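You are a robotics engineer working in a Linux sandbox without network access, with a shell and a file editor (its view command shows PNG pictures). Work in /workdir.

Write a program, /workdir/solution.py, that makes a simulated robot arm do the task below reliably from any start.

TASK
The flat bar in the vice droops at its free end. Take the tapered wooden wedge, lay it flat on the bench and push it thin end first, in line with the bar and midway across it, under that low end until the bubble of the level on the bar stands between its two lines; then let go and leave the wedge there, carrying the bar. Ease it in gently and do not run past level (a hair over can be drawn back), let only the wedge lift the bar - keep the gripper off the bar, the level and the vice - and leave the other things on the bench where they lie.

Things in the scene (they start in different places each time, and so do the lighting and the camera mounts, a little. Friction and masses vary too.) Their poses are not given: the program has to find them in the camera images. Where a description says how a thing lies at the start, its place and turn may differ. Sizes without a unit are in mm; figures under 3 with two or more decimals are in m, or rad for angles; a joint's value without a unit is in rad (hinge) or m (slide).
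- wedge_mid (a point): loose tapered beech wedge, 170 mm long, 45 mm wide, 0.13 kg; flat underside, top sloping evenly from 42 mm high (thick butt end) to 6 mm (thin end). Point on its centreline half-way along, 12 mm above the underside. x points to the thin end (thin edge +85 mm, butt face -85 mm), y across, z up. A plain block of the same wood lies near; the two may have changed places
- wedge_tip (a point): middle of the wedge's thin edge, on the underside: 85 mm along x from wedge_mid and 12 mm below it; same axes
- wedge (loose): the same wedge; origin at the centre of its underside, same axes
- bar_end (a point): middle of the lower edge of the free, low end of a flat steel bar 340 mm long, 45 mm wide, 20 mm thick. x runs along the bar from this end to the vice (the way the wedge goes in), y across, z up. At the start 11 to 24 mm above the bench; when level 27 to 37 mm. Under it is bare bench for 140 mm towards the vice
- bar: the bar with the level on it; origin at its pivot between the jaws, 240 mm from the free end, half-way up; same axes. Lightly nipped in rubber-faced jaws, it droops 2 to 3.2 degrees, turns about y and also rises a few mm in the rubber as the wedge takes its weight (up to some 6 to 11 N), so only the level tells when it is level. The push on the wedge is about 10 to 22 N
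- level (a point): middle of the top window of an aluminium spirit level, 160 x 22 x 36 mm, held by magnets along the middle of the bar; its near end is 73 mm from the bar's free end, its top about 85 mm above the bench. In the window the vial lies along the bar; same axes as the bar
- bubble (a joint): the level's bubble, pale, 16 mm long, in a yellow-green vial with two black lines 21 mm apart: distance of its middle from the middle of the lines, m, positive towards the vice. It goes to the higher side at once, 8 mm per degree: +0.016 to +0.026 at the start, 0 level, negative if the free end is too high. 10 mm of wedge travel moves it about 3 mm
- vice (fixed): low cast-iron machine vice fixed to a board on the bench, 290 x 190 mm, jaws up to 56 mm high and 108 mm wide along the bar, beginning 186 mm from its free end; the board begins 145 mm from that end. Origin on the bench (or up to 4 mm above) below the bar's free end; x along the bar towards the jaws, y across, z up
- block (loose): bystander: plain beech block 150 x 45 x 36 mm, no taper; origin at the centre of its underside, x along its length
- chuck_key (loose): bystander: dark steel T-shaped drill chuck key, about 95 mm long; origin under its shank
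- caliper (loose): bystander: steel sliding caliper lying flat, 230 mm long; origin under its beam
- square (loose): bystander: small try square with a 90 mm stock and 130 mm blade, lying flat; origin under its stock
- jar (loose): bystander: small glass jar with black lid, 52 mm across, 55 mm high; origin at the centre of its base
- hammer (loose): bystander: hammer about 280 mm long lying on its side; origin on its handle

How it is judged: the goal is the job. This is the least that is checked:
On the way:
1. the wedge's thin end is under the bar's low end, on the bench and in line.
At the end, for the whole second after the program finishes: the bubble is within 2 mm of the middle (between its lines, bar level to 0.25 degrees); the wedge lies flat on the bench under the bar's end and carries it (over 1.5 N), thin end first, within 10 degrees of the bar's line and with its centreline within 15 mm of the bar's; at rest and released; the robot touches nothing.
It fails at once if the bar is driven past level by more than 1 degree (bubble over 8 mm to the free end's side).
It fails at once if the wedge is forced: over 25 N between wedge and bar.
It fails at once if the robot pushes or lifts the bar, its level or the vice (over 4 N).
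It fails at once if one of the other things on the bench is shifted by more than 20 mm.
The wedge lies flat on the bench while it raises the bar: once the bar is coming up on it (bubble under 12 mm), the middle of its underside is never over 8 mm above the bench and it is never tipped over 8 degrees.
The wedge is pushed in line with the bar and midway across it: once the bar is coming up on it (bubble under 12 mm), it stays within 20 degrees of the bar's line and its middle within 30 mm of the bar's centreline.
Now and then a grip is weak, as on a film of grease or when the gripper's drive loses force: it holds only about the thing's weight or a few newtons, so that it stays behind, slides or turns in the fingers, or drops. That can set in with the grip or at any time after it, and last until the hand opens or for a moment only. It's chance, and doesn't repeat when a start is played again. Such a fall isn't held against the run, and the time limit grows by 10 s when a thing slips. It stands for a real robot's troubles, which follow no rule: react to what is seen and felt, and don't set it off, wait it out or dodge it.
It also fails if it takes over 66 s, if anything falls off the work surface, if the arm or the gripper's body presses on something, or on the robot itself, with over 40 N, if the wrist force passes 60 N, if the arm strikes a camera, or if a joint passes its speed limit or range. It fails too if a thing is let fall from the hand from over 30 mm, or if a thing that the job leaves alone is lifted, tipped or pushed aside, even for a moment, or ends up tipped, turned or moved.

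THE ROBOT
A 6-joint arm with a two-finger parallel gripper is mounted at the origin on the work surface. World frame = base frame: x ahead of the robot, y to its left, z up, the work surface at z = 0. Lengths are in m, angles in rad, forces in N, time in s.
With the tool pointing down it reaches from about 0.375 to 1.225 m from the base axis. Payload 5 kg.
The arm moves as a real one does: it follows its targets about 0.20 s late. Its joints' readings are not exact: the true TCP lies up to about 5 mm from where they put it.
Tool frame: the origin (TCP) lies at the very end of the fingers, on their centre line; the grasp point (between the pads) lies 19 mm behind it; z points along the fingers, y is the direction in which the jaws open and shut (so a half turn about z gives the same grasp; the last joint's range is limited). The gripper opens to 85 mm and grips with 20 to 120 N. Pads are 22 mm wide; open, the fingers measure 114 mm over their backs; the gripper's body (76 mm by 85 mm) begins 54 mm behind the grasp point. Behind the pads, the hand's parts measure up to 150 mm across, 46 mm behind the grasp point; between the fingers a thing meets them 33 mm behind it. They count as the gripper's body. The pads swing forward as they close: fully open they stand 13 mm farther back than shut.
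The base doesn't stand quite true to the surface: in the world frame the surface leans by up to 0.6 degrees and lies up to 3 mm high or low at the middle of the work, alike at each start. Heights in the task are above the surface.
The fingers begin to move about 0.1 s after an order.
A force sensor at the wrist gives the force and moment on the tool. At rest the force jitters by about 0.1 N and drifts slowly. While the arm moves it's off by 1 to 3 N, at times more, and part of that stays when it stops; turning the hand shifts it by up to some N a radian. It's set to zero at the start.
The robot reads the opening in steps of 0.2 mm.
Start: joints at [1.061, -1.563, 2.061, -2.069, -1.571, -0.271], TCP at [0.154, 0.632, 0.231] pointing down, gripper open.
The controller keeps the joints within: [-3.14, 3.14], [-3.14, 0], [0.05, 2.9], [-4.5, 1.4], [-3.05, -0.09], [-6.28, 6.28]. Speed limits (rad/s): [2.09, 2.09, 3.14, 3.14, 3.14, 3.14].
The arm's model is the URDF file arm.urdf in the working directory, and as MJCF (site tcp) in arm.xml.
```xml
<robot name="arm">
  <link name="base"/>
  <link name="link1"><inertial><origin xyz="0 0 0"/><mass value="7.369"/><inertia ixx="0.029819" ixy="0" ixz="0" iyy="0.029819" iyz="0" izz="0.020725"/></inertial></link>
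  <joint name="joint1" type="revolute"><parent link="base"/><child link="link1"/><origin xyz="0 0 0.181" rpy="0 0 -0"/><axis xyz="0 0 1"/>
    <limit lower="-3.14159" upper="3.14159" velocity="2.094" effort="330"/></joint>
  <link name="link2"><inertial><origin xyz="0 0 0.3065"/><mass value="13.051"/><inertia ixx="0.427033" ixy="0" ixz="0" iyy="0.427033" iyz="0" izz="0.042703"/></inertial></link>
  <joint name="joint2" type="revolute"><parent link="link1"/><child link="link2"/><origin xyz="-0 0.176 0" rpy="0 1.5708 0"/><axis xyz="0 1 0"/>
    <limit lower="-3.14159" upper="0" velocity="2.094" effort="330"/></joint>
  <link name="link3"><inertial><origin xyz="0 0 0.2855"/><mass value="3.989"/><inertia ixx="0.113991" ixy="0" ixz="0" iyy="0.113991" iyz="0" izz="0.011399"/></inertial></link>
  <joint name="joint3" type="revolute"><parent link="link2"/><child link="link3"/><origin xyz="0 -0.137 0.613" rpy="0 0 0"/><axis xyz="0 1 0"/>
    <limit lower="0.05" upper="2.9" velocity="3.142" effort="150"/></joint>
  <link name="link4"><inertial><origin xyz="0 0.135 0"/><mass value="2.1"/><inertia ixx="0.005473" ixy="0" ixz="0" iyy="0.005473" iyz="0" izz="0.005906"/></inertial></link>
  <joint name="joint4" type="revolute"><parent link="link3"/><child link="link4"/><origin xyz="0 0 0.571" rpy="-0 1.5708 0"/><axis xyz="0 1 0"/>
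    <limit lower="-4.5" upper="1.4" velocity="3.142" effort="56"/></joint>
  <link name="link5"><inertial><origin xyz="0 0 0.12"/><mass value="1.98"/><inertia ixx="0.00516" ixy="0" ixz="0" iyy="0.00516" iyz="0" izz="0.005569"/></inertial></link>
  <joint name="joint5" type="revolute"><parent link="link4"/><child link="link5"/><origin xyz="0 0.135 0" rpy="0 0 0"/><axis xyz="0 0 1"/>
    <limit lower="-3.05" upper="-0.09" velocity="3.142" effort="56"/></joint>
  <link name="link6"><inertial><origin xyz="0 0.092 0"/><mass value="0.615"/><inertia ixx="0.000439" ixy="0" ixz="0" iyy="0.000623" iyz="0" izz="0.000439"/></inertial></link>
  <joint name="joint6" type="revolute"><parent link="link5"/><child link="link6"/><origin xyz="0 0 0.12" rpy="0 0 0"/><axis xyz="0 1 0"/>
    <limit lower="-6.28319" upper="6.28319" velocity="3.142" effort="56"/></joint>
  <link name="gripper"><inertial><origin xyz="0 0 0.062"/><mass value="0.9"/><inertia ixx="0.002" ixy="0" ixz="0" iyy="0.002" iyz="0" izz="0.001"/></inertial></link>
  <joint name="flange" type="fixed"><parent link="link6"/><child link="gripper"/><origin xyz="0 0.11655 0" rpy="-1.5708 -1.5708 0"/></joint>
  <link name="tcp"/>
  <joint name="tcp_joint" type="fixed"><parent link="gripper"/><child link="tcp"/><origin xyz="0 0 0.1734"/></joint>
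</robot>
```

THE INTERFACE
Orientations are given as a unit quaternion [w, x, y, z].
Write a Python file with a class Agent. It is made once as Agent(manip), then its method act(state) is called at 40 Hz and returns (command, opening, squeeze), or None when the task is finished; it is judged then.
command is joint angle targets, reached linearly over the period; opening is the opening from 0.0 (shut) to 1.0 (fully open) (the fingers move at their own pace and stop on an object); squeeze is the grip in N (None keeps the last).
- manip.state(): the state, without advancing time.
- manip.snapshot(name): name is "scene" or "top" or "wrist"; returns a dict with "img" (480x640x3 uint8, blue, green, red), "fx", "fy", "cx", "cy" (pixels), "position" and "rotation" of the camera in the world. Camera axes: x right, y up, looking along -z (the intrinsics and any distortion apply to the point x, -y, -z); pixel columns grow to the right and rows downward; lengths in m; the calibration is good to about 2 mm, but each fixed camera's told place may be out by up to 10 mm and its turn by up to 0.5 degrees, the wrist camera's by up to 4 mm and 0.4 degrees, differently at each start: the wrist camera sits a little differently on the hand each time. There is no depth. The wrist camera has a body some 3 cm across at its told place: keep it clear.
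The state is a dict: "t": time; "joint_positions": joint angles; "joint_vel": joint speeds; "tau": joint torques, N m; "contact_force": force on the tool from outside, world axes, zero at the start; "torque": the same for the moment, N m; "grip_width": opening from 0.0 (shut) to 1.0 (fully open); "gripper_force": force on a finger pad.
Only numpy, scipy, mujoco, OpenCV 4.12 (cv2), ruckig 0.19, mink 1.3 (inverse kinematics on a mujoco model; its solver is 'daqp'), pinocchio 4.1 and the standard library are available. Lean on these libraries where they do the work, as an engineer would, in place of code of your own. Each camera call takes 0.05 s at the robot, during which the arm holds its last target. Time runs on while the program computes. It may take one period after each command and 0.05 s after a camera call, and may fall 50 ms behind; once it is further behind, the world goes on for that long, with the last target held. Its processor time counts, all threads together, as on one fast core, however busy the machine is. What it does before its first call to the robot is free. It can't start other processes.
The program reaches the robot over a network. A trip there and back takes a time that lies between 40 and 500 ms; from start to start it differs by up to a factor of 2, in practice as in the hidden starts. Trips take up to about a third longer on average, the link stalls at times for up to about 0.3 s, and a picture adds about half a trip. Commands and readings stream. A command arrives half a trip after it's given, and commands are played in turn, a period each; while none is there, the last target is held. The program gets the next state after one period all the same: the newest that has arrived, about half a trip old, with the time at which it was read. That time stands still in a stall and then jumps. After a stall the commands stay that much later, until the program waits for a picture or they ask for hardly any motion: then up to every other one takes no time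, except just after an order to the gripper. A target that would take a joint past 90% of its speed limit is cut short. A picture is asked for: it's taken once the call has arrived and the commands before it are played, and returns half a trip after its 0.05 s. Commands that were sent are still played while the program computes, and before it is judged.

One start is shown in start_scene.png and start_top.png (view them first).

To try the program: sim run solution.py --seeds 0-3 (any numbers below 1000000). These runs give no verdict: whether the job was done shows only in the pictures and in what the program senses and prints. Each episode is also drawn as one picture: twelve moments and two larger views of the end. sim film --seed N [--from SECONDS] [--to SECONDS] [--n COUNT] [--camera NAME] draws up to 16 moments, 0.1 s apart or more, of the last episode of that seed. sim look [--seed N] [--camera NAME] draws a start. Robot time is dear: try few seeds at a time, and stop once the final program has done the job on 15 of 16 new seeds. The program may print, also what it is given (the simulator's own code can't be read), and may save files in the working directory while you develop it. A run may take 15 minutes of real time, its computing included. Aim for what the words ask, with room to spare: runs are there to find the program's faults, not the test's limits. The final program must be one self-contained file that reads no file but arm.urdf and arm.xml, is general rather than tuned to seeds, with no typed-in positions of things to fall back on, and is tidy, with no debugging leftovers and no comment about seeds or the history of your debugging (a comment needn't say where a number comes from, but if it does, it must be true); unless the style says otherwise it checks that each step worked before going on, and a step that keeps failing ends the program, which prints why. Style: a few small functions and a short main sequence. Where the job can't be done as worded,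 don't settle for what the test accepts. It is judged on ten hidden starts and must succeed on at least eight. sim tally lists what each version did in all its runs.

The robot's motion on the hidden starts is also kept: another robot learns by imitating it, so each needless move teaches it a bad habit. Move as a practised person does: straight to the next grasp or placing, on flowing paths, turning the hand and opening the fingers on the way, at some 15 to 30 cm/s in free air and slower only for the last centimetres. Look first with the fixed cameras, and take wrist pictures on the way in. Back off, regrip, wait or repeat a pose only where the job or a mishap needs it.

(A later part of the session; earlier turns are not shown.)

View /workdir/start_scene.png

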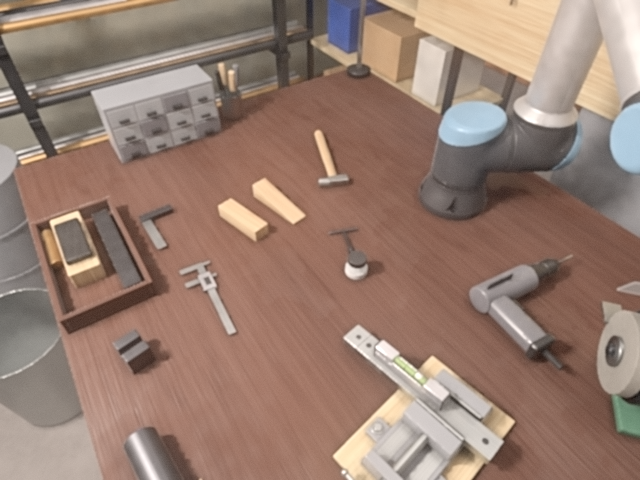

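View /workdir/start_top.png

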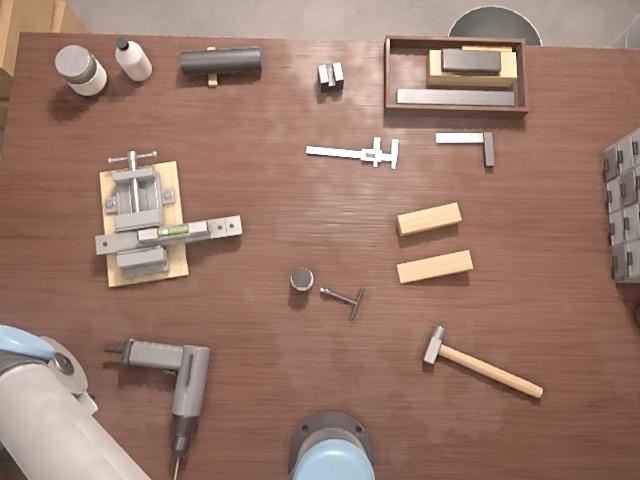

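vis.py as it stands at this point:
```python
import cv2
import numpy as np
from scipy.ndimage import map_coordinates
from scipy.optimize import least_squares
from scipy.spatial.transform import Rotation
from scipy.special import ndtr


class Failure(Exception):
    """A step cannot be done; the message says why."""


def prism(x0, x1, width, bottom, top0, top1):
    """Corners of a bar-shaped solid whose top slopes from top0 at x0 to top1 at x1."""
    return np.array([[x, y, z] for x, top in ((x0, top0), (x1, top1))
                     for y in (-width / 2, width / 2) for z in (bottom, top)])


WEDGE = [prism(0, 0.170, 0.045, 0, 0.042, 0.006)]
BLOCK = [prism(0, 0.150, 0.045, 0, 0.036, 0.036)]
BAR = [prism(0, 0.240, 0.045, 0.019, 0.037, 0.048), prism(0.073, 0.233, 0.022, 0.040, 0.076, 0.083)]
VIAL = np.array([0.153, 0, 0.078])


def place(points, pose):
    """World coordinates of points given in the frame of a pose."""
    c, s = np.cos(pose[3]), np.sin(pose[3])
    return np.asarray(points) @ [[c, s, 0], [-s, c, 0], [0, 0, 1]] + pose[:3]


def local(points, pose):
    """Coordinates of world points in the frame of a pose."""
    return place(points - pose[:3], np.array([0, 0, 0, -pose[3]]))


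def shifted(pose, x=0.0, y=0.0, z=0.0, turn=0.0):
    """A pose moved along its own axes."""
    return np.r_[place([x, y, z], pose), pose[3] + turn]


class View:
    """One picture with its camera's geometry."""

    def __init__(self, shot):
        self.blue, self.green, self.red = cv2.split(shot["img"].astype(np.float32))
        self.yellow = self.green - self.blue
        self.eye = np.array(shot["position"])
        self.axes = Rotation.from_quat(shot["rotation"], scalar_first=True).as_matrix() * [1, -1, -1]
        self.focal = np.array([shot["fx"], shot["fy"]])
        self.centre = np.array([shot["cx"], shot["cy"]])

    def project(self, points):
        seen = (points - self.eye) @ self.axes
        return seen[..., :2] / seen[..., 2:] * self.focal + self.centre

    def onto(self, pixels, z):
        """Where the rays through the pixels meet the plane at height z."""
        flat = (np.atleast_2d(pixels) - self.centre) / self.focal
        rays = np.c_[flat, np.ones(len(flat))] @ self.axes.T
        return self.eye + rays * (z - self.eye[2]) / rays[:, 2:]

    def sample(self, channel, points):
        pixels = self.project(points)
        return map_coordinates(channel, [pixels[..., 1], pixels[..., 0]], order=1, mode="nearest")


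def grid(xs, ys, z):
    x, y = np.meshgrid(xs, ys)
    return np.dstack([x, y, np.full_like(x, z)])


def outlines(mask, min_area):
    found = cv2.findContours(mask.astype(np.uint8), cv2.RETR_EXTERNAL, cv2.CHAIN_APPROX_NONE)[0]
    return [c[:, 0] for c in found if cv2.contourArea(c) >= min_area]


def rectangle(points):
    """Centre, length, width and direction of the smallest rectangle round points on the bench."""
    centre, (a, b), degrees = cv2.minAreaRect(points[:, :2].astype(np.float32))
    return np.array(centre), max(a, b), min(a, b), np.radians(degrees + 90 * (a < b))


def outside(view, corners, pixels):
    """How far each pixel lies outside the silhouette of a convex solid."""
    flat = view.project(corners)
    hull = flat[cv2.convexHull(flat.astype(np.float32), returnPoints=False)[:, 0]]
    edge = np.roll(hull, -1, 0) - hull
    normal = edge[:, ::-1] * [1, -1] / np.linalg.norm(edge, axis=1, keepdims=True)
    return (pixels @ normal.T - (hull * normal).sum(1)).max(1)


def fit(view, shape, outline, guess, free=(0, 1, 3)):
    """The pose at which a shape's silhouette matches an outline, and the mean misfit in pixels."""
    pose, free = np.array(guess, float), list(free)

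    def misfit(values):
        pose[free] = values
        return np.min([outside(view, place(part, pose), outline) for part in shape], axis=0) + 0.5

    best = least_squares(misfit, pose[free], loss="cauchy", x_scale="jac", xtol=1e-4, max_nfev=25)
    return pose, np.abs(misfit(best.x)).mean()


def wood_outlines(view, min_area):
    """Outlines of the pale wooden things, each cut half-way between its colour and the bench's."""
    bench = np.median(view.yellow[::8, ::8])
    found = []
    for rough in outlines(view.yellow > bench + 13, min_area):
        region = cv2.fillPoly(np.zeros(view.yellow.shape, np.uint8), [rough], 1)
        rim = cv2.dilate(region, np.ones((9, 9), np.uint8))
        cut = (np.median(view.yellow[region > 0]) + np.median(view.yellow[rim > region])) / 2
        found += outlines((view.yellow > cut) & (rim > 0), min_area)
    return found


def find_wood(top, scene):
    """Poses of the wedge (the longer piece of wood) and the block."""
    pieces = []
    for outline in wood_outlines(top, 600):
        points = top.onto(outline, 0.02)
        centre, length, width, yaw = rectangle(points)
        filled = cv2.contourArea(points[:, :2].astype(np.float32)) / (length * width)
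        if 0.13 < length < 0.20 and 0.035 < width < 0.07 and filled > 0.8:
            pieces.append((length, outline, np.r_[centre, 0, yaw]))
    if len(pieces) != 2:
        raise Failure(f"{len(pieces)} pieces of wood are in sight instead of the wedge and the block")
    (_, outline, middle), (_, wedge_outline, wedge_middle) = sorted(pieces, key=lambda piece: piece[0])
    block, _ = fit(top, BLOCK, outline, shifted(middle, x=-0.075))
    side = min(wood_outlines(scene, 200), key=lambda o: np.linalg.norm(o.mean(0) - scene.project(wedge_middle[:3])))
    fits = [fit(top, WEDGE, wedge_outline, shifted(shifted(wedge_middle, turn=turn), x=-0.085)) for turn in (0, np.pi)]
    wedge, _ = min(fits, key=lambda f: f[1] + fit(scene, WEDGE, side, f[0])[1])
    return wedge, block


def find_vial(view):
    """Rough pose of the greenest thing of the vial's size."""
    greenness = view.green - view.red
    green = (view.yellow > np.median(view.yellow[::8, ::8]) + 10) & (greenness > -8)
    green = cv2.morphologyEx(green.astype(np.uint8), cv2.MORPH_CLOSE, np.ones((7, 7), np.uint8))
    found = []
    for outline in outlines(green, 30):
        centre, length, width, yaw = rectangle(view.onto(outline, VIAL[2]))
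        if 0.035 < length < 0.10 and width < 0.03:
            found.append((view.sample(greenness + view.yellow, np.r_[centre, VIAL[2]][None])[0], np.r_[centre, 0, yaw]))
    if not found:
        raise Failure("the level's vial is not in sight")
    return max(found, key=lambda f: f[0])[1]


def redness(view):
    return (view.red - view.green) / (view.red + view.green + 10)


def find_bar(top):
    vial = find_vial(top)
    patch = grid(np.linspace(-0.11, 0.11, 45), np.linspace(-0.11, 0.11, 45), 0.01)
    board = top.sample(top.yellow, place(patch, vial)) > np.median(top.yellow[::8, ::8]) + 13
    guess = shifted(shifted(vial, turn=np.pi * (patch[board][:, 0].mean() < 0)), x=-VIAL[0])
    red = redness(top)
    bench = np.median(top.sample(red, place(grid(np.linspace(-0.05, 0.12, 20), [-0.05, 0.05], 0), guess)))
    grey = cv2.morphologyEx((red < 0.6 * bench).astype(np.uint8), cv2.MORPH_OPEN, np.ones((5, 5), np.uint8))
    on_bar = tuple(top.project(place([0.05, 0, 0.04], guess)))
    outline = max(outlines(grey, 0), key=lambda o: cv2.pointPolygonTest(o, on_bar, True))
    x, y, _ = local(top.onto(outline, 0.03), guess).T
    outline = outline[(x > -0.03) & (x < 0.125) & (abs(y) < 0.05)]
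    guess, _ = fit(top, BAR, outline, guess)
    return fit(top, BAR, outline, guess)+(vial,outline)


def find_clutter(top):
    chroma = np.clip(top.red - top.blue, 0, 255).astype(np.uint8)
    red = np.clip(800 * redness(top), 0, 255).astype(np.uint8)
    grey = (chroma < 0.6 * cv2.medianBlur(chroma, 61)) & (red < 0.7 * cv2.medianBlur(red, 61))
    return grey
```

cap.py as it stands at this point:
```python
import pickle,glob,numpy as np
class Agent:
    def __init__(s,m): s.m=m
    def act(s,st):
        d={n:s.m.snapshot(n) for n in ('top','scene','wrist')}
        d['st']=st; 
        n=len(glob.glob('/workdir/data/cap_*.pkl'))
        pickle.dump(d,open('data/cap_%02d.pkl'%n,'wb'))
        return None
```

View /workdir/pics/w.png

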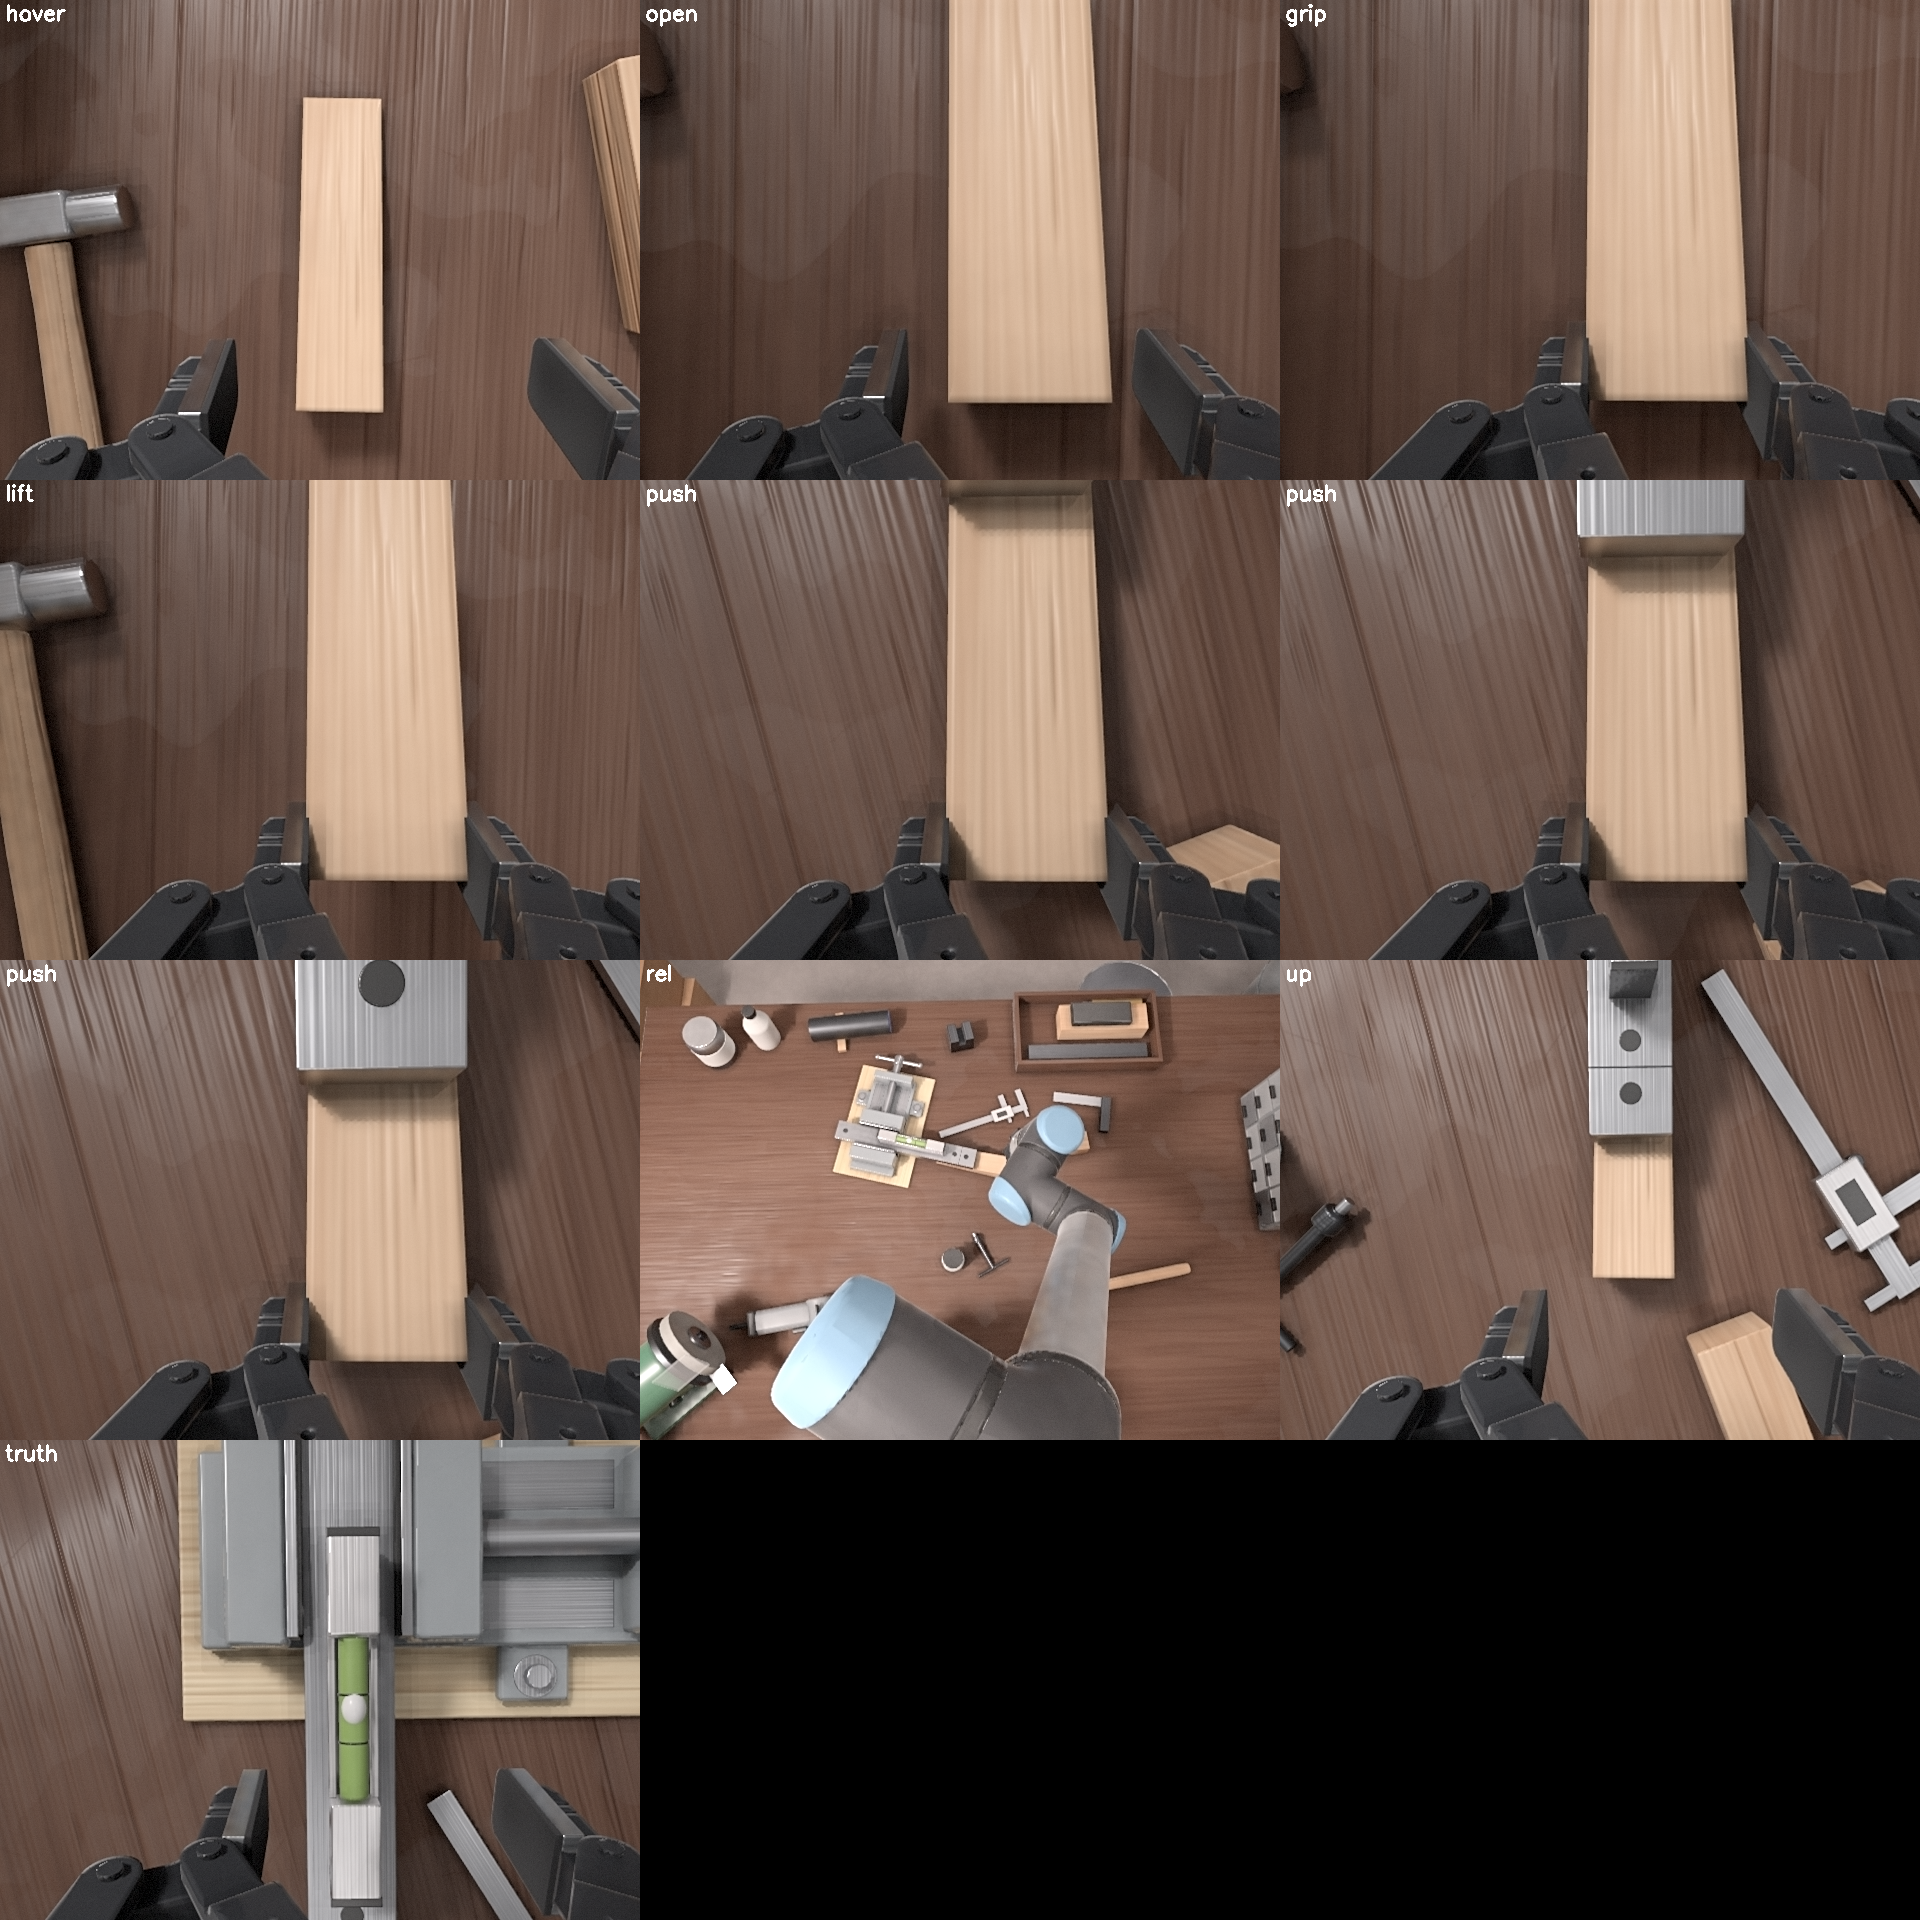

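```bash
cd /workdir; cat > solution.py <<'E'
"""Level a drooping bar by easing a wedge under its free end.

A pose is (x, y, z, yaw). The wedge's pose is that of the middle of its butt's lower edge, with x
towards the thin end. The bar's is the point on the bench below its free end, with x towards the
vice. The hand's pose is the pose of a wedge held in it. Steps are generators that yield once per
control period.
"""
from collections import deque

import cv2
import mink
import mujoco
import numpy as np
import ruckig
from scipy.ndimage import map_coordinates
from scipy.optimize import least_squares
from scipy.spatial.transform import Rotation
from scipy.special import ndtr

PERIOD = 0.025
ATTEMPTS = 4

# The hand holds the very butt and leans back: clear of the bar and of the top camera's view of the vial.
LEAN = np.radians(15)
TCP_ON_WEDGE = np.array([0.012, 0, 0.018])
FULL_OPENING = 0.085
FINGER_THICKNESS = 0.0145
SQUEEZE = 40.0
FORCE_LIMIT = 35.0

WEDGE_LENGTH, WEDGE_WIDTH, WEDGE_WEIGHT = 0.170, 0.045, 1.3
LAY_DOWN_AT = -0.182        # the butt's place along the bar's line, with the thin edge just short of the bar
FIRST_STROKE_TO = -0.085    # short of level even for the lowest bar
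DEEPEST = -0.016            # any deeper and the fingers would be at the bar
PRESS = 5.0                 # on the bench, N, so that the wedge slides flat
BUBBLE_PER_TRAVEL = 0.36    # a little above the true ratio, so that a stroke ends short of level
BUBBLE_AIM, BUBBLE_ACCEPT = 0.0005, 0.0012


class Failure(Exception):
    """The job cannot go on."""


class Slip(Exception):
    """The wedge is no longer held as it was taken."""


# ---------------------------------------------------------------- geometry

def prism(x0, x1, width, bottom, top0, top1):
    """Corners of a solid whose top slopes from top0 at x0 to top1 at x1."""
    return np.array([[x, y, z] for x, top in ((x0, top0), (x1, top1))
                     for y in (-width / 2, width / 2) for z in (bottom, top)])


WEDGE = [prism(0, WEDGE_LENGTH, WEDGE_WIDTH, 0, 0.042, 0.006)]
BLOCK = [prism(0, 0.150, 0.045, 0, 0.036, 0.036)]
BAR = [prism(0, 0.240, 0.045, 0.025, 0.037, 0.048), prism(0.073, 0.233, 0.022, 0.040, 0.076, 0.083)]
VIAL = np.array([0.153, 0, 0.078])


def place(points, pose):
    """World coordinates of points given in the frame of a pose."""
    c, s = np.cos(pose[3]), np.sin(pose[3])
    return np.asarray(points) @ [[c, s, 0], [-s, c, 0], [0, 0, 1]] + pose[:3]


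def local(points, pose):
    """Coordinates of world points in the frame of a pose."""
    return place(points - pose[:3], [0, 0, 0, -pose[3]])


def shifted(pose, x=0.0, y=0.0, z=0.0, turn=0.0):
    """A pose moved along its own axes."""
    return np.r_[place([x, y, z], pose), pose[3] + turn]


def at_height(pose, z):
    return np.array([pose[0], pose[1], z, pose[3]])


def wrapped(angle, period=2 * np.pi):
    return (angle + period / 2) % period - period / 2


def grid(xs, ys, z):
    x, y = np.meshgrid(xs, ys)
    return np.dstack([x, y, np.full_like(x, z)])


# ---------------------------------------------------------------- vision

class View:
    """A picture with its camera's geometry. Wood and vial are yellower than the bench, steel less red."""

    def __init__(self, shot):
        self.blue, self.green, self.red = cv2.split(shot["img"].astype(np.float32))
        self.yellow = self.green - self.blue
        self.bench_yellow = np.median(self.yellow[::8, ::8])
        self.eye = np.array(shot["position"])
        self.axes = Rotation.from_quat(shot["rotation"], scalar_first=True).as_matrix() * [1, -1, -1]
        self.focal = np.array([shot["fx"], shot["fy"]])
        self.centre = np.array([shot["cx"], shot["cy"]])

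    def redness(self):
        return (self.red - self.green) / (self.red + self.green + 10)

    def project(self, points):
        seen = (points - self.eye) @ self.axes
        return seen[..., :2] / seen[..., 2:] * self.focal + self.centre

    def onto(self, pixels, z):
        """Where the rays through the pixels meet the plane at height z."""
        flat = (pixels - self.centre) / self.focal
        rays = np.c_[flat, np.ones(len(flat))] @ self.axes.T
        return self.eye + rays * (z - self.eye[2]) / rays[:, 2:]


def sample(channel, pixels):
    return map_coordinates(channel, [pixels[..., 1], pixels[..., 0]], order=1, mode="nearest")


def morph(mask, operation, size):
    disc = cv2.getStructuringElement(cv2.MORPH_ELLIPSE, (size, size))
    return cv2.morphologyEx(mask.astype(np.uint8), operation, disc) > 0


def outlines(mask, min_area):
    found = cv2.findContours(mask.astype(np.uint8), cv2.RETR_EXTERNAL, cv2.CHAIN_APPROX_NONE)[0]
    return [c[:, 0] for c in found if cv2.contourArea(c) >= min_area]


def rectangle(points):
    """Pose, length and width of the smallest rectangle round some points, seen from above."""
    centre, (a, b), degrees = cv2.minAreaRect(points[:, :2].astype(np.float32))
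    return np.r_[centre, 0, np.radians(degrees + 90 * (a < b))], max(a, b), min(a, b)


def outside(view, corners, pixels):
    """How far each pixel lies outside the silhouette of a convex solid."""
    flat = view.project(corners)
    hull = flat[cv2.convexHull(flat.astype(np.float32), returnPoints=False)[:, 0]]
    edge = np.roll(hull, -1, 0) - hull
    normal = edge[:, ::-1] * [1, -1] / np.linalg.norm(edge, axis=1, keepdims=True)
    return (pixels @ normal.T - (hull * normal).sum(1)).max(1)


def fit(view, shape, outline, guess):
    """The pose on the bench at which a shape's silhouette matches an outline, and each pixel's misfit."""
    def misfit(values):
        pose = np.insert(values, 2, 0)
        return np.min([outside(view, place(part, pose), outline) for part in shape], axis=0) + 0.5

    best = least_squares(misfit, np.delete(guess, 2), loss="cauchy", x_scale="jac", max_nfev=25)
    return np.insert(best.x, 2, 0), np.abs(best.fun)


def wood_outlines(view, min_area):
    """Outlines of the pale wooden things, each cut half-way between its colour and its surroundings'."""
    found = []
    for rough in outlines(view.yellow > view.bench_yellow + 13, min_area):
        region = cv2.fillPoly(np.zeros(view.yellow.shape, np.uint8), [rough], 1) > 0
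        around = morph(region, cv2.MORPH_DILATE, 9)
        cut = (np.median(view.yellow[region]) + np.median(view.yellow[around & ~region])) / 2
        found += outlines((view.yellow > cut) & around, min_area)
    return found


def find_wood(top, scene):
    """Poses of the wedge and the block. The wedge is the longer; both cameras tell which end is thin."""
    pieces = []
    for outline in wood_outlines(top, 600):
        points = top.onto(outline, 0.02)
        middle, length, width = rectangle(points)
        filled = cv2.contourArea(points[:, :2].astype(np.float32)) / (length * width)
        if 0.13 < length < 0.20 and 0.035 < width < 0.07 and filled > 0.77:
            pieces.append((length, outline, middle))
    if len(pieces) != 2:
        raise Failure(f"{len(pieces)} pieces of wood are in sight instead of the wedge and the block")
    (_, block_outline, block_middle), (_, outline, middle) = sorted(pieces, key=lambda piece: piece[0])
    block, _ = fit(top, BLOCK, block_outline, shifted(block_middle, x=-0.075))
    side = min(wood_outlines(scene, 200), key=lambda o: np.linalg.norm(o.mean(0) - scene.project(middle[:3])))
    ways = [fit(top, WEDGE, outline, shifted(shifted(middle, turn=turn), x=-WEDGE_LENGTH / 2)) for turn in (0, np.pi)]
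    wedge, _ = min(ways, key=lambda way: way[1].mean() + fit(scene, WEDGE, side, way[0])[1].mean())
    return wedge, block


def find_wedge_below(wrist, expected, block):
    """The wedge's pose from the wrist camera. Its thin end may be hidden under the bar."""
    found = []
    for outline in wood_outlines(wrist, 1500):
        points = wrist.onto(outline, 0.035)
        middle, _, _ = rectangle(points)
        if np.linalg.norm(middle[:3] - place([0.075, 0, 0], block)) < 0.03:
            continue
        middle[3] = expected[3] + wrapped(middle[3] - expected[3], np.pi / 2)
        pose, misfit = fit(wrist, WEDGE, outline[::3], shifted(middle, x=local(points, middle)[:, 0].min()))
        if np.mean(misfit < 2.5) > 0.5:
            found.append(pose)
    if not found:
        raise Failure("the wrist camera does not see the wedge lying flat")
    return min(found, key=lambda pose: np.linalg.norm(pose[:2] - expected[:2]))


def find_vial(top):
    """Rough pose of the greenest thing of the vial's size."""
    greenness = top.green - top.red
    green = morph((top.yellow > top.bench_yellow + 10) & (greenness > -8), cv2.MORPH_CLOSE, 7)
    boxes = [rectangle(top.onto(outline, VIAL[2])) for outline in outlines(green, 30)]
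    found = [pose for pose, length, width in boxes if 0.035 < length < 0.10 and width < 0.03]
    if not found:
        raise Failure("the level's vial is not in sight")
    pixels = top.project(np.array(found)[:, :3] + [0, 0, VIAL[2]])
    return found[np.argmax(sample(greenness + top.yellow, pixels))]


def find_bar(top):
    """The bar's pose: its free end lies beyond the vial, on the side away from the vice's board."""
    vial = find_vial(top)
    patch = grid(np.linspace(-0.11, 0.11, 45), np.linspace(-0.11, 0.11, 45), 0.01)
    board = sample(top.yellow, top.project(place(patch, vial))) > top.bench_yellow + 13
    guess = shifted(shifted(vial, turn=np.pi * (patch[board][:, 0].mean() < 0)), x=-VIAL[0])
    beside = place(grid(np.linspace(-0.05, 0.12, 20), [-0.05, 0.05], 0), guess)
    redness = top.redness()
    steel = morph(redness < 0.6 * np.median(sample(redness, top.project(beside))), cv2.MORPH_OPEN, 5)
    on_bar = tuple(top.project(place([0.05, 0, 0.04], guess)))
    outline = max(outlines(steel, 0), key=lambda o: cv2.pointPolygonTest(o, on_bar, True))
    x, y, _ = local(top.onto(outline, 0.03), guess).T
    bar, misfit = fit(top, BAR, outline[(x > -0.03) & (x < 0.125) & (abs(y) < 0.05)], guess)
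    if np.median(misfit) > 1.5:
        raise Failure("the bar's outline is not clear")
    return bar


def find_clutter(top, bar, block):
    """Points on top of the things to be left alone: the jar, the block and the lower steel tools."""
    def below_surroundings(channel, share):
        levels = np.clip(channel, 0, 255).astype(np.uint8)
        return levels < share * cv2.medianBlur(levels, 61)

    grey = below_surroundings(top.red - top.blue, 0.6) & below_surroundings(800 * top.redness(), 0.7)
    grey = morph(grey & (top.yellow < top.bench_yellow + 13), cv2.MORPH_OPEN, 2)
    bulky = morph(grey, cv2.MORPH_OPEN, 17)
    jar = top.onto(np.argwhere(bulky)[:, ::-1], 0.055)
    tools = top.onto(np.argwhere(grey & ~bulky)[:, ::-1], 0.01) + [0, 0, 0.015]
    points = np.vstack([jar, tools])
    x, y, _ = local(points, bar).T
    points = points[((x < -0.01) | (abs(y) > 0.035)) & (x < 0.1) & (x > -0.8) & (abs(y) < 0.4)]
    block_top = grid(np.linspace(0, 0.15, 31), np.linspace(-0.0225, 0.0225, 10), 0.036)
    return np.vstack([points, place(block_top.reshape(-1, 3), block)])


def read_bubble(top, bar):
    """The bubble's distance from the vial's middle, fitted as a pale dip in the vial's colour along its length."""
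    along, across = np.arange(-50.0, 51), np.arange(-14.0, 15)
    pixels = top.project(place(grid(along, across, 0) / 1000 + VIAL, bar))
    greenness = sample(2 * top.green - top.red - top.blue, pixels)[:, abs(along) < 30].mean(1)
    colour = sample(top.yellow, pixels)[abs(across - across[greenness.argmax()]) <= 2].mean(0)

    def misfit(values):
        bubble, middle, half, blur, spread, base, height, dip = values
        vial = ndtr((half - abs(along - middle)) / blur)
        return base + vial * (height - dip * np.exp(-0.5 * ((along - middle - bubble) / spread) ** 2)) - colour

    inner = abs(along) < 28
    height = np.ptp(colour)
    guess = [along[inner][colour[inner].argmin()], 0, 35, 3.5, 5, colour.min(), height, height / 2]
    best = least_squares(misfit, guess, max_nfev=40)
    bubble, _, half, _, _, _, height, dip = best.x
    if not (30 < half < 40 and height > 15 and dip > 0.2 * height and best.fun.std() < 0.15 * height):
        raise Failure("the bubble cannot be read")
    return bubble / 1000


class GripWatch:
    """Two lines of wrist-camera pixels, across the held wedge and over its butt, that show it slipping."""

    STEP = 0.00025

    def __init__(self, wrist, hand):
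        self.sideways = np.arange(-0.03, 0.03, self.STEP)
        self.across = wrist.project(place(grid([0.09], self.sideways, 0.023)[:, 0], hand))
        self.along = wrist.project(place(grid(np.arange(0.014, -0.014, -self.STEP), [0.0], 0.042)[0], hand))
        self.width, self.butt = self.measure(wrist)
        self.off_centre = self.sideways[self.wood(wrist, self.across)].mean()

    @staticmethod
    def wood(wrist, pixels):
        colour = sample(wrist.yellow, pixels)
        return colour > wrist.bench_yellow + max(8, (np.percentile(colour, 80) - wrist.bench_yellow) / 2)

    def measure(self, wrist):
        return [self.wood(wrist, line).sum() * self.STEP for line in (self.across, self.along)]

    def check(self, wrist, in_air):
        width, butt = self.measure(wrist)
        if abs(butt - self.butt) > 0.003:
            raise Slip("the wedge slid in the fingers")
        if in_air and width < self.width - 0.0012:
            raise Slip("the wedge sagged in the fingers")


# ---------------------------------------------------------------- planning

def choose_lane(bar, clutter):
    """The line to push along: the bar's own, or the nearest one on which the fingers pass the clutter."""
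    half_width = WEDGE_WIDTH / 2 + FINGER_THICKNESS + 0.005 * (clutter[:, 2] > 0.05)

    def room(lane):
        x, y, _ = local(clutter, lane).T
        beyond = np.maximum(LAY_DOWN_AT - 0.012 - x, x).clip(0)
        side = abs(y) - half_width
        return np.where(beyond > 0, np.hypot(beyond, side.clip(0)), side).min()

    shares = sorted(np.linspace(-1, 1, 21), key=abs)
    lanes = [shifted(bar, y=0.007 * share, turn=-np.radians(7) * share) for share in shares]
    lane = max(lanes, key=lambda candidate: min(room(candidate), 0.007))
    if room(lane) < -0.003:
        raise Failure("something that must stay where it lies is in the way of the push")
    return lane


def tallest_between(start, end, clutter):
    """Height of the tallest thing that the wedge or the fingers pass over on a straight carry."""
    tallest = 0.0
    for pose in np.linspace(start, end, 30):
        x, y, _ = local(clutter, pose).T
        under = (x > -0.02) & (x < WEDGE_LENGTH + 0.012) & (abs(y) < np.where(x < 0.04, 0.05, 0.035))
        tallest = max(tallest, clutter[under, 2].max(initial=0))
    return tallest


def opening_for(wedge, clutter):
    """As wide as is useful, but narrower when something lies beside the wedge's butt."""
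    x, y, _ = local(clutter, wedge).T
    nearest = abs(y[(x > -0.025) & (x < 0.045)]).min(initial=1.0)
    return np.clip(2 * (nearest - FINGER_THICKNESS - 0.005), 0.055, 0.068)


def ramp(length, speed):
    """The share of a jerk-limited move that is done at the end of each period."""
    goal, path = ruckig.InputParameter(1), ruckig.Trajectory(1)
    length = max(length, 1e-5)
    goal.target_position, goal.max_velocity = [length], [speed]
    goal.max_acceleration, goal.max_jerk = [0.8], [5.0]
    ruckig.Ruckig(1).calculate(goal, path)
    times = np.linspace(0, path.duration, int(path.duration / PERIOD) + 2)[1:]
    return np.array([path.at_time(t)[0][0] for t in times]) / length


def blended(start, legs, overlap=10):
    """Poses along straight legs (end, speed). Each starts some periods before the last ends, rounding the corner."""
    steps, here = np.zeros((0, 4)), start
    for end, speed in legs:
        move = np.r_[end[:3] - here[:3], wrapped(end[3] - here[3])]
        leg = np.outer(np.diff(ramp(np.linalg.norm(move * [1, 1, 1, 0.2]), speed), prepend=0), move)
        shared = min(overlap, len(steps), len(leg))
        leg[:shared] += steps[len(steps) - shared:]
        steps, here = np.vstack([steps[:len(steps) - shared], leg]), end
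    return start + steps.cumsum(0)


# ---------------------------------------------------------------- robot

class Robot:
    """The newest readings, the current targets, and the basic motions."""

    def __init__(self, manip):
        self.manip = manip
        self.arm = mink.Configuration(mujoco.MjModel.from_xml_path("arm.xml"))
        self.task = mink.FrameTask("tcp", "site", position_cost=1.0, orientation_cost=1.0)
        self.forces = deque(maxlen=3)
        self.state = self.joints = self.hand = None
        self.opening = FULL_OPENING
        self.holding = False
        self.unloaded = 0.0     # the vertical force read with the wedge held clear of the bench

    def sense(self, state):
        self.state = state
        self.forces.append(state["contact_force"])
        if self.joints is None:
            self.joints = np.array(state["joint_positions"])

    def force(self):
        return np.mean(self.forces, axis=0)

    def width(self):
        return self.state["grip_width"] * FULL_OPENING

    def look(self, camera):
        return View(self.manip.snapshot(camera))

    def tcp(self, joints):
        self.arm.update(joints)
        return self.arm.get_transform_frame_to_world("tcp", "site").translation()

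    def lag(self):
        """From the hand's target to where it is."""
        return self.tcp(self.state["joint_positions"]) - self.tcp(self.joints)

    def solve(self, hand):
        turn = mink.SO3.from_rpy_radians(np.pi, -LEAN, hand[3])
        self.task.set_target(mink.SE3.from_rotation_and_translation(turn, place(TCP_ON_WEDGE, hand)))
        self.arm.update(self.joints)
        for _ in range(60):
            step = mink.solve_ik(self.arm, [self.task], 1.0, "daqp", damping=1e-6)
            self.arm.integrate_inplace(step, 0.2 / max(0.2, abs(step).max()))
            if np.linalg.norm(self.task.compute_error(self.arm)) < 1e-5:
                return self.arm.q.copy()
        raise Failure("a pose is out of reach")

    def step(self, hand):
        """Aim at a pose for one period, unless the wedge is gone or the hand has run into something."""
        if self.holding and self.width() < WEDGE_WIDTH - 0.008:
            raise Slip("the wedge left the fingers")
        if np.linalg.norm(self.force()) > FORCE_LIMIT:
            self.joints = np.array(self.state["joint_positions"])
            raise Failure("the hand met too much resistance")
        self.hand, self.joints = hand, self.solve(hand)
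        yield

    def swing(self, hand, speed):
        """A long move through free air, in joint space."""
        start, end = self.joints, self.solve(hand)
        track = np.array([self.tcp(joints) for joints in np.linspace(start, end, 12)])
        for share in ramp(np.linalg.norm(np.diff(track, axis=0), axis=1).sum(), speed):
            self.joints = start + share * (end - start)
            yield
        self.hand = hand

    def glide(self, *legs):
        for hand in blended(self.hand, legs):
            yield from self.step(hand)

    def slide(self, end, speed):
        """Move along the bench, rising or sinking to keep a light pressure on it."""
        for hand in blended(self.hand, [(at_height(end, self.hand[2]), speed)]):
            excess = self.force()[2] - self.unloaded - PRESS
            yield from self.step(at_height(hand, self.hand[2] + 8e-5 * excess * PERIOD))

    def lower(self, speed):
        """Sink until the bench takes the wedge, creeping for the last millimetres."""
        while self.force()[2] < self.unloaded + 3:
            if self.hand[2] < -0.01:
                raise Slip("the wedge does not bear on the bench")
            rate = np.clip(5 * (self.hand[2] - 0.003), 0.004, speed)
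            yield from self.step(shifted(self.hand, z=-rate * PERIOD))
        self.hand = shifted(self.hand, z=self.lag()[2])
        self.joints = self.solve(self.hand)

    def wait_until(self, done, seconds):
        for _ in range(round(seconds / PERIOD)):
            if done():
                return True
            yield
        return False

    def settle(self, speed):
        """Let the arm, which follows late, slow down below a speed."""
        def slow():
            joints = self.state["joint_positions"]
            ahead = joints + 0.1 * self.state["joint_vel"]
            return np.linalg.norm(self.tcp(ahead) - self.tcp(joints)) < 0.1 * speed and np.linalg.norm(self.lag()) < 0.003 + speed / 5
        yield
        yield from self.wait_until(slow, 0.8)


# ---------------------------------------------------------------- steps

class Site:
    """Where things are: first as the fixed cameras see them, then shifted to agree with the hand."""

    def __init__(self, top, scene):
        self.wedge, self.block = find_wood(top, scene)
        self.bar_in_top_view = find_bar(top)
        self.clutter = find_clutter(top, self.bar_in_top_view, self.block)
        self.lane = choose_lane(self.bar_in_top_view, self.clutter)

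    def shift(self, offset):
        self.clutter = self.clutter + offset
        self.block, self.lane = self.block + np.r_[offset, 0], self.lane + np.r_[offset, 0]


def above(wedge):
    """The pose from which the wrist camera sees the whole wedge."""
    return shifted(at_height(wedge, 0.12), x=0.035)


def sight_wedge(robot, site, expected):
    yield from robot.settle(0.06)
    return find_wedge_below(robot.look("wrist"), expected, site.block)


def grasp(robot, site, wedge):
    robot.opening = opening_for(wedge, site.clutter)
    yield from robot.glide((wedge, 0.2))
    yield from robot.settle(0.03)
    robot.unloaded = robot.force()[2] - WEDGE_WEIGHT
    robot.opening = 0.0
    yield from robot.wait_until(lambda: robot.state["gripper_force"] > SQUEEZE / 2, 0.8)
    if abs(robot.width() - WEDGE_WIDTH) > 0.006:
        raise Slip("the fingers did not close on the wedge")
    robot.holding = True
    return GripWatch(robot.look("wrist"), robot.hand)


def lay_in_lane(robot, site, watch):
    """Carry the wedge, no higher than needed, and lay it flat in front of the bar."""
    start, end = robot.hand, shifted(site.lane, x=LAY_DOWN_AT)
    end[3] = start[3] + wrapped(end[3] - start[3])
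    tallest = tallest_between(start, end, site.clutter)
    height = tallest + 0.016
    legs = [(at_height(start, height), 0.2), (at_height(end, height), 0.25), (at_height(end, 0.012), 0.15)]
    if tallest > 0:
        yield from robot.glide(legs.pop(0))
        watch.check(robot.look("wrist"), in_air=True)
    yield from robot.glide(*legs)
    yield from robot.settle(0.05)
    watch.check(robot.look("wrist"), in_air=True)
    for _ in range(robot.forces.maxlen):
        yield from robot.step(shifted(robot.hand, z=-0.02 * PERIOD))
    robot.unloaded = robot.force()[2]
    yield from robot.lower(0.03)


def push_level(robot, site, watch):
    """Push in ever shorter strokes, checking the grip and reading the bubble after each."""
    depth = local(robot.hand[:3], site.lane)[0]
    stroke = max(FIRST_STROKE_TO - depth, 0)
    for _ in range(8):
        depth += stroke
        if depth > DEEPEST:
            raise Failure("the wedge is all the way in and the bar is still not level")
        yield from robot.slide(shifted(site.lane, x=depth), np.clip(abs(stroke), 0.01, 0.04))
        yield from robot.settle(0.02)
        watch.check(robot.look("wrist"), in_air=False)
        bubble = read_bubble(robot.look("top"), site.bar_in_top_view)
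        if abs(bubble) < BUBBLE_AIM:
            return
        stroke = bubble / BUBBLE_PER_TRAVEL
    raise Failure("the bubble does not settle between its lines")


def set_down(robot):
    """After a slip, bring what is still in the fingers down to the bench."""
    robot.holding = False
    if robot.width() > WEDGE_WIDTH - 0.008 and robot.hand[2] > 0.005:
        try:
            yield from robot.lower(0.02)
        except Slip:
            pass


def let_go(robot, height):
    """Open the fingers just clear of the wedge and withdraw upwards, away from the bar."""
    robot.holding = False
    robot.opening = WEDGE_WIDTH + 0.011
    if not (yield from robot.wait_until(lambda: robot.width() > WEDGE_WIDTH + 0.005, 1.5)):
        raise Failure("the fingers do not open")
    yield from robot.glide((shifted(at_height(robot.hand, height), x=-0.015), 0.2))


def main(robot):
    site = Site(robot.look("top"), robot.look("scene"))
    yield from robot.swing(above(site.wedge), 0.28)
    wedge = yield from sight_wedge(robot, site, site.wedge)
    site.shift(wedge[:3] - site.wedge[:3])
    for attempt in range(ATTEMPTS):
        try:
            watch = yield from grasp(robot, site, wedge)
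            if attempt == 0:
                site.shift(place([0, -watch.off_centre, 0], wedge) - wedge[:3])
            along, aside, _ = local(wedge[:3], site.lane)
            if along < LAY_DOWN_AT - 0.01 or abs(aside) > 0.03:
                yield from lay_in_lane(robot, site, watch)
            yield from push_level(robot, site, watch)
            yield from let_go(robot, 0.07)
            bubble = read_bubble(robot.look("top"), site.bar_in_top_view)
            print(f"wedge released, bubble at {bubble * 1000:+.1f} mm")
            if abs(bubble) < BUBBLE_ACCEPT:
                return
        except Slip as slip:
            print(f"taking the wedge again: {slip}")
            yield from set_down(robot)
            yield from let_go(robot, 0.15)
        robot.opening = FULL_OPENING
        wedge = yield from sight_wedge(robot, site, robot.hand)
    raise Failure(f"the bar is not level after {ATTEMPTS} attempts")


class Agent:
    def __init__(self, manip):
        self.robot = Robot(manip)
        self.steps = main(self.robot)

    def act(self, state):
        self.robot.sense(state)
        try:
            next(self.steps)
        except StopIteration:
            return None
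        except Failure as failure:
            print(f"giving up: {failure}")
            return None
        return self.robot.joints, self.robot.opening / FULL_OPENING, SQUEEZE
E
cat > dev_tail.py <<'E'


# ---- development harness: records everything and ends with a close look at the vial
import pickle, time, sys, traceback
_Agent, _Site, _read, _check = Agent, Site, read_bubble, GripWatch.check
_D = dict(log=[], pics=[], notes=[])
class Site(_Site):
    def __init__(s, *a):
        _D['site'] = s; super().__init__(*a)
def read_bubble(top, bar):
    b = _read(top, bar); r = _D['robot']
    print('  t %.1f depth %.1f bubble %.2f F %s' % (r.state['t'], 1e3*local(r.hand[:3], _D['site'].lane)[0], b*1e3, np.round(local(r.force(), np.r_[0,0,0,r.hand[3]]),1)))
    return b
def _c(s, w, in_air):
    a, b = s.measure(w); _D['notes'].append((round((a-s.width)*1e3,1) if in_air else None, round((b-s.butt)*1e3,1))); _D['off']=(s.off_centre,s.butt,s.width); _check(s, w, in_air)
GripWatch.check = _c
class _M:
    def __init__(s, m): s.m = m
    def snapshot(s, n):
        p = s.m.snapshot(n); r = _D['robot']
        _D['pics'].append((n, _D.get('tag',''), p, s.m.state(), r.hand)); return p
class Agent(_Agent):
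    def __init__(s, m):
        super().__init__(_M(m)); _D['robot'] = s.robot; s.inner = s.steps; s.steps = s.go()
    def go(s):
        r = s.robot
        try: yield from s.inner
        except Failure as f: print('GIVING UP', f); return
        except Exception: print(traceback.format_exc()); return
        print('  done at %.1f' % r.state['t'], _D['notes'], np.round(np.array(_D['off'])*1e3,1))
        yield from r.glide((at_height(r.hand,.13),.25),(shifted(_D['site'].lane,x=.11,z=.13),.3))
        yield from r.settle(.01); _D['tag']='truth'; r.look('wrist')
    def act(s, st):
        out = super().act(st); r = s.robot
        g = s.inner; tag = []
        while g is not None: tag.append(g.gi_code.co_name); g = g.gi_yieldfrom
        _D['log'].append((st, r.hand if r.hand is not None else np.zeros(4), r.joints, '/'.join(tag[1:3])))
        if out is None:
            name = 'data/run_%d.pkl' % (time.time()*1000); print('  ', name)
            pickle.dump((_D['log'], _D['pics'], dict(vars(_D['site']))), open(name, 'wb'))
        return out
E
cat > t2.py <<'E'
from solution import *
import pickle,glob,time
np.set_printoptions(precision=4,suppress=True,linewidth=200)
for f in sorted(glob.glob('data/cap_*')):
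    c=pickle.load(open(f,'rb'));t=time.time();top,sc=View(c['top']),View(c['scene'])
    try:
        s=Site(top,sc);print(f,s.lane-s.bar_in_top_view,tallest_between(s.wedge,shifted(s.lane,x=LAY_DOWN_AT),s.clutter),opening_for(s.wedge,s.clutter),len(s.clutter),round(time.time()-t,2),end=' ');print(read_bubble(top,s.bar_in_top_view))
    except Failure as e: print(f,e)
for f in sorted(glob.glob('looks/*')):
    s=dict(c['top']);s['img']=cv2.imread(f);top=View(s)
    try:
        b=find_bar(top);cl=find_clutter(top,b,np.array([2,2,0,0.]));l=choose_lane(b,cl)
        if abs(l[3]-b[3])>0: print(f,np.degrees(l[3]-b[3]))
        read_bubble(top,b)
    except Failure as e: print(f,e)
log,pics=pickle.load(open(glob.glob('data/ex_*')[0],'rb'));b=find_bar(View(pics[0][2]))
print([round(1e3*read_bubble(View(p[2]),b),2) for p in pics if p[0]=='top'])
E
python t2.py
```

```text
data/cap_00.pkl the bar's outline is not clear
data/cap_01.pkl [-0.0047  0.0012  0.     -0.0855] 0.0 0.068 5759 0.09 0.019767777082229057
data/cap_02.pkl [0. 0. 0. 0.] 0.036 0.068 6496 0.07 0.024323648854825988
data/cap_03.pkl [0. 0. 0. 0.] 0.0 0.068 5241 0.07 0.020604126163928205
data/cap_04.pkl [0. 0. 0. 0.] 0.0 0.068 4461 0.08 0.02278409414759338
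data/cap_05.pkl [0. 0. 0. 0.] 0.02500000000000001 0.068 5293 0.06 0.01967980577382914
data/cap_06.pkl [0. 0. 0. 0.] 0.0 0.068 5084 0.07 0.02090150451895421
data/cap_07.pkl [ 0.0056 -0.0003  0.      0.0977] 0.0 0.068 2976 0.06 0.017515537848342116
data/cap_08.pkl [0. 0. 0. 0.] 0.02500000000000001 0.068 6089 0.07 0.01836346763091403
data/cap_09.pkl [0. 0. 0. 0.] 0.036 0.068 5480 0.07 0.020454128602131357
data/cap_10.pkl [0. 0. 0. 0.] 0.036 0.068 3663 0.06 0.02124809538491292
data/cap_11.pkl [0. 0. 0. 0.] 0.02500000000000001 0.068 4019 0.06 0.02064018661901313
looks/top_102.png something that must stay where it lies is in the way of the push
looks/top_117.png 2.0999999999999965
looks/top_123.png something that must stay where it lies is in the way of the push
looks/top_126.png 1.400000000000002
looks/top_131.png 3.4999999999999987
looks/top_133.png -0.6999999999999946
looks/top_135.png something that must stay where it lies is in the way of the push
looks/top_136.png 6.999999999999997
looks/top_143.png 5.599999999999995
[np.float64(19.77), np.float64(19.86), np.float64(16.0), np.float64(10.05), np.float64(5.23), np.float64(5.23), np.float64(5.01)]
```

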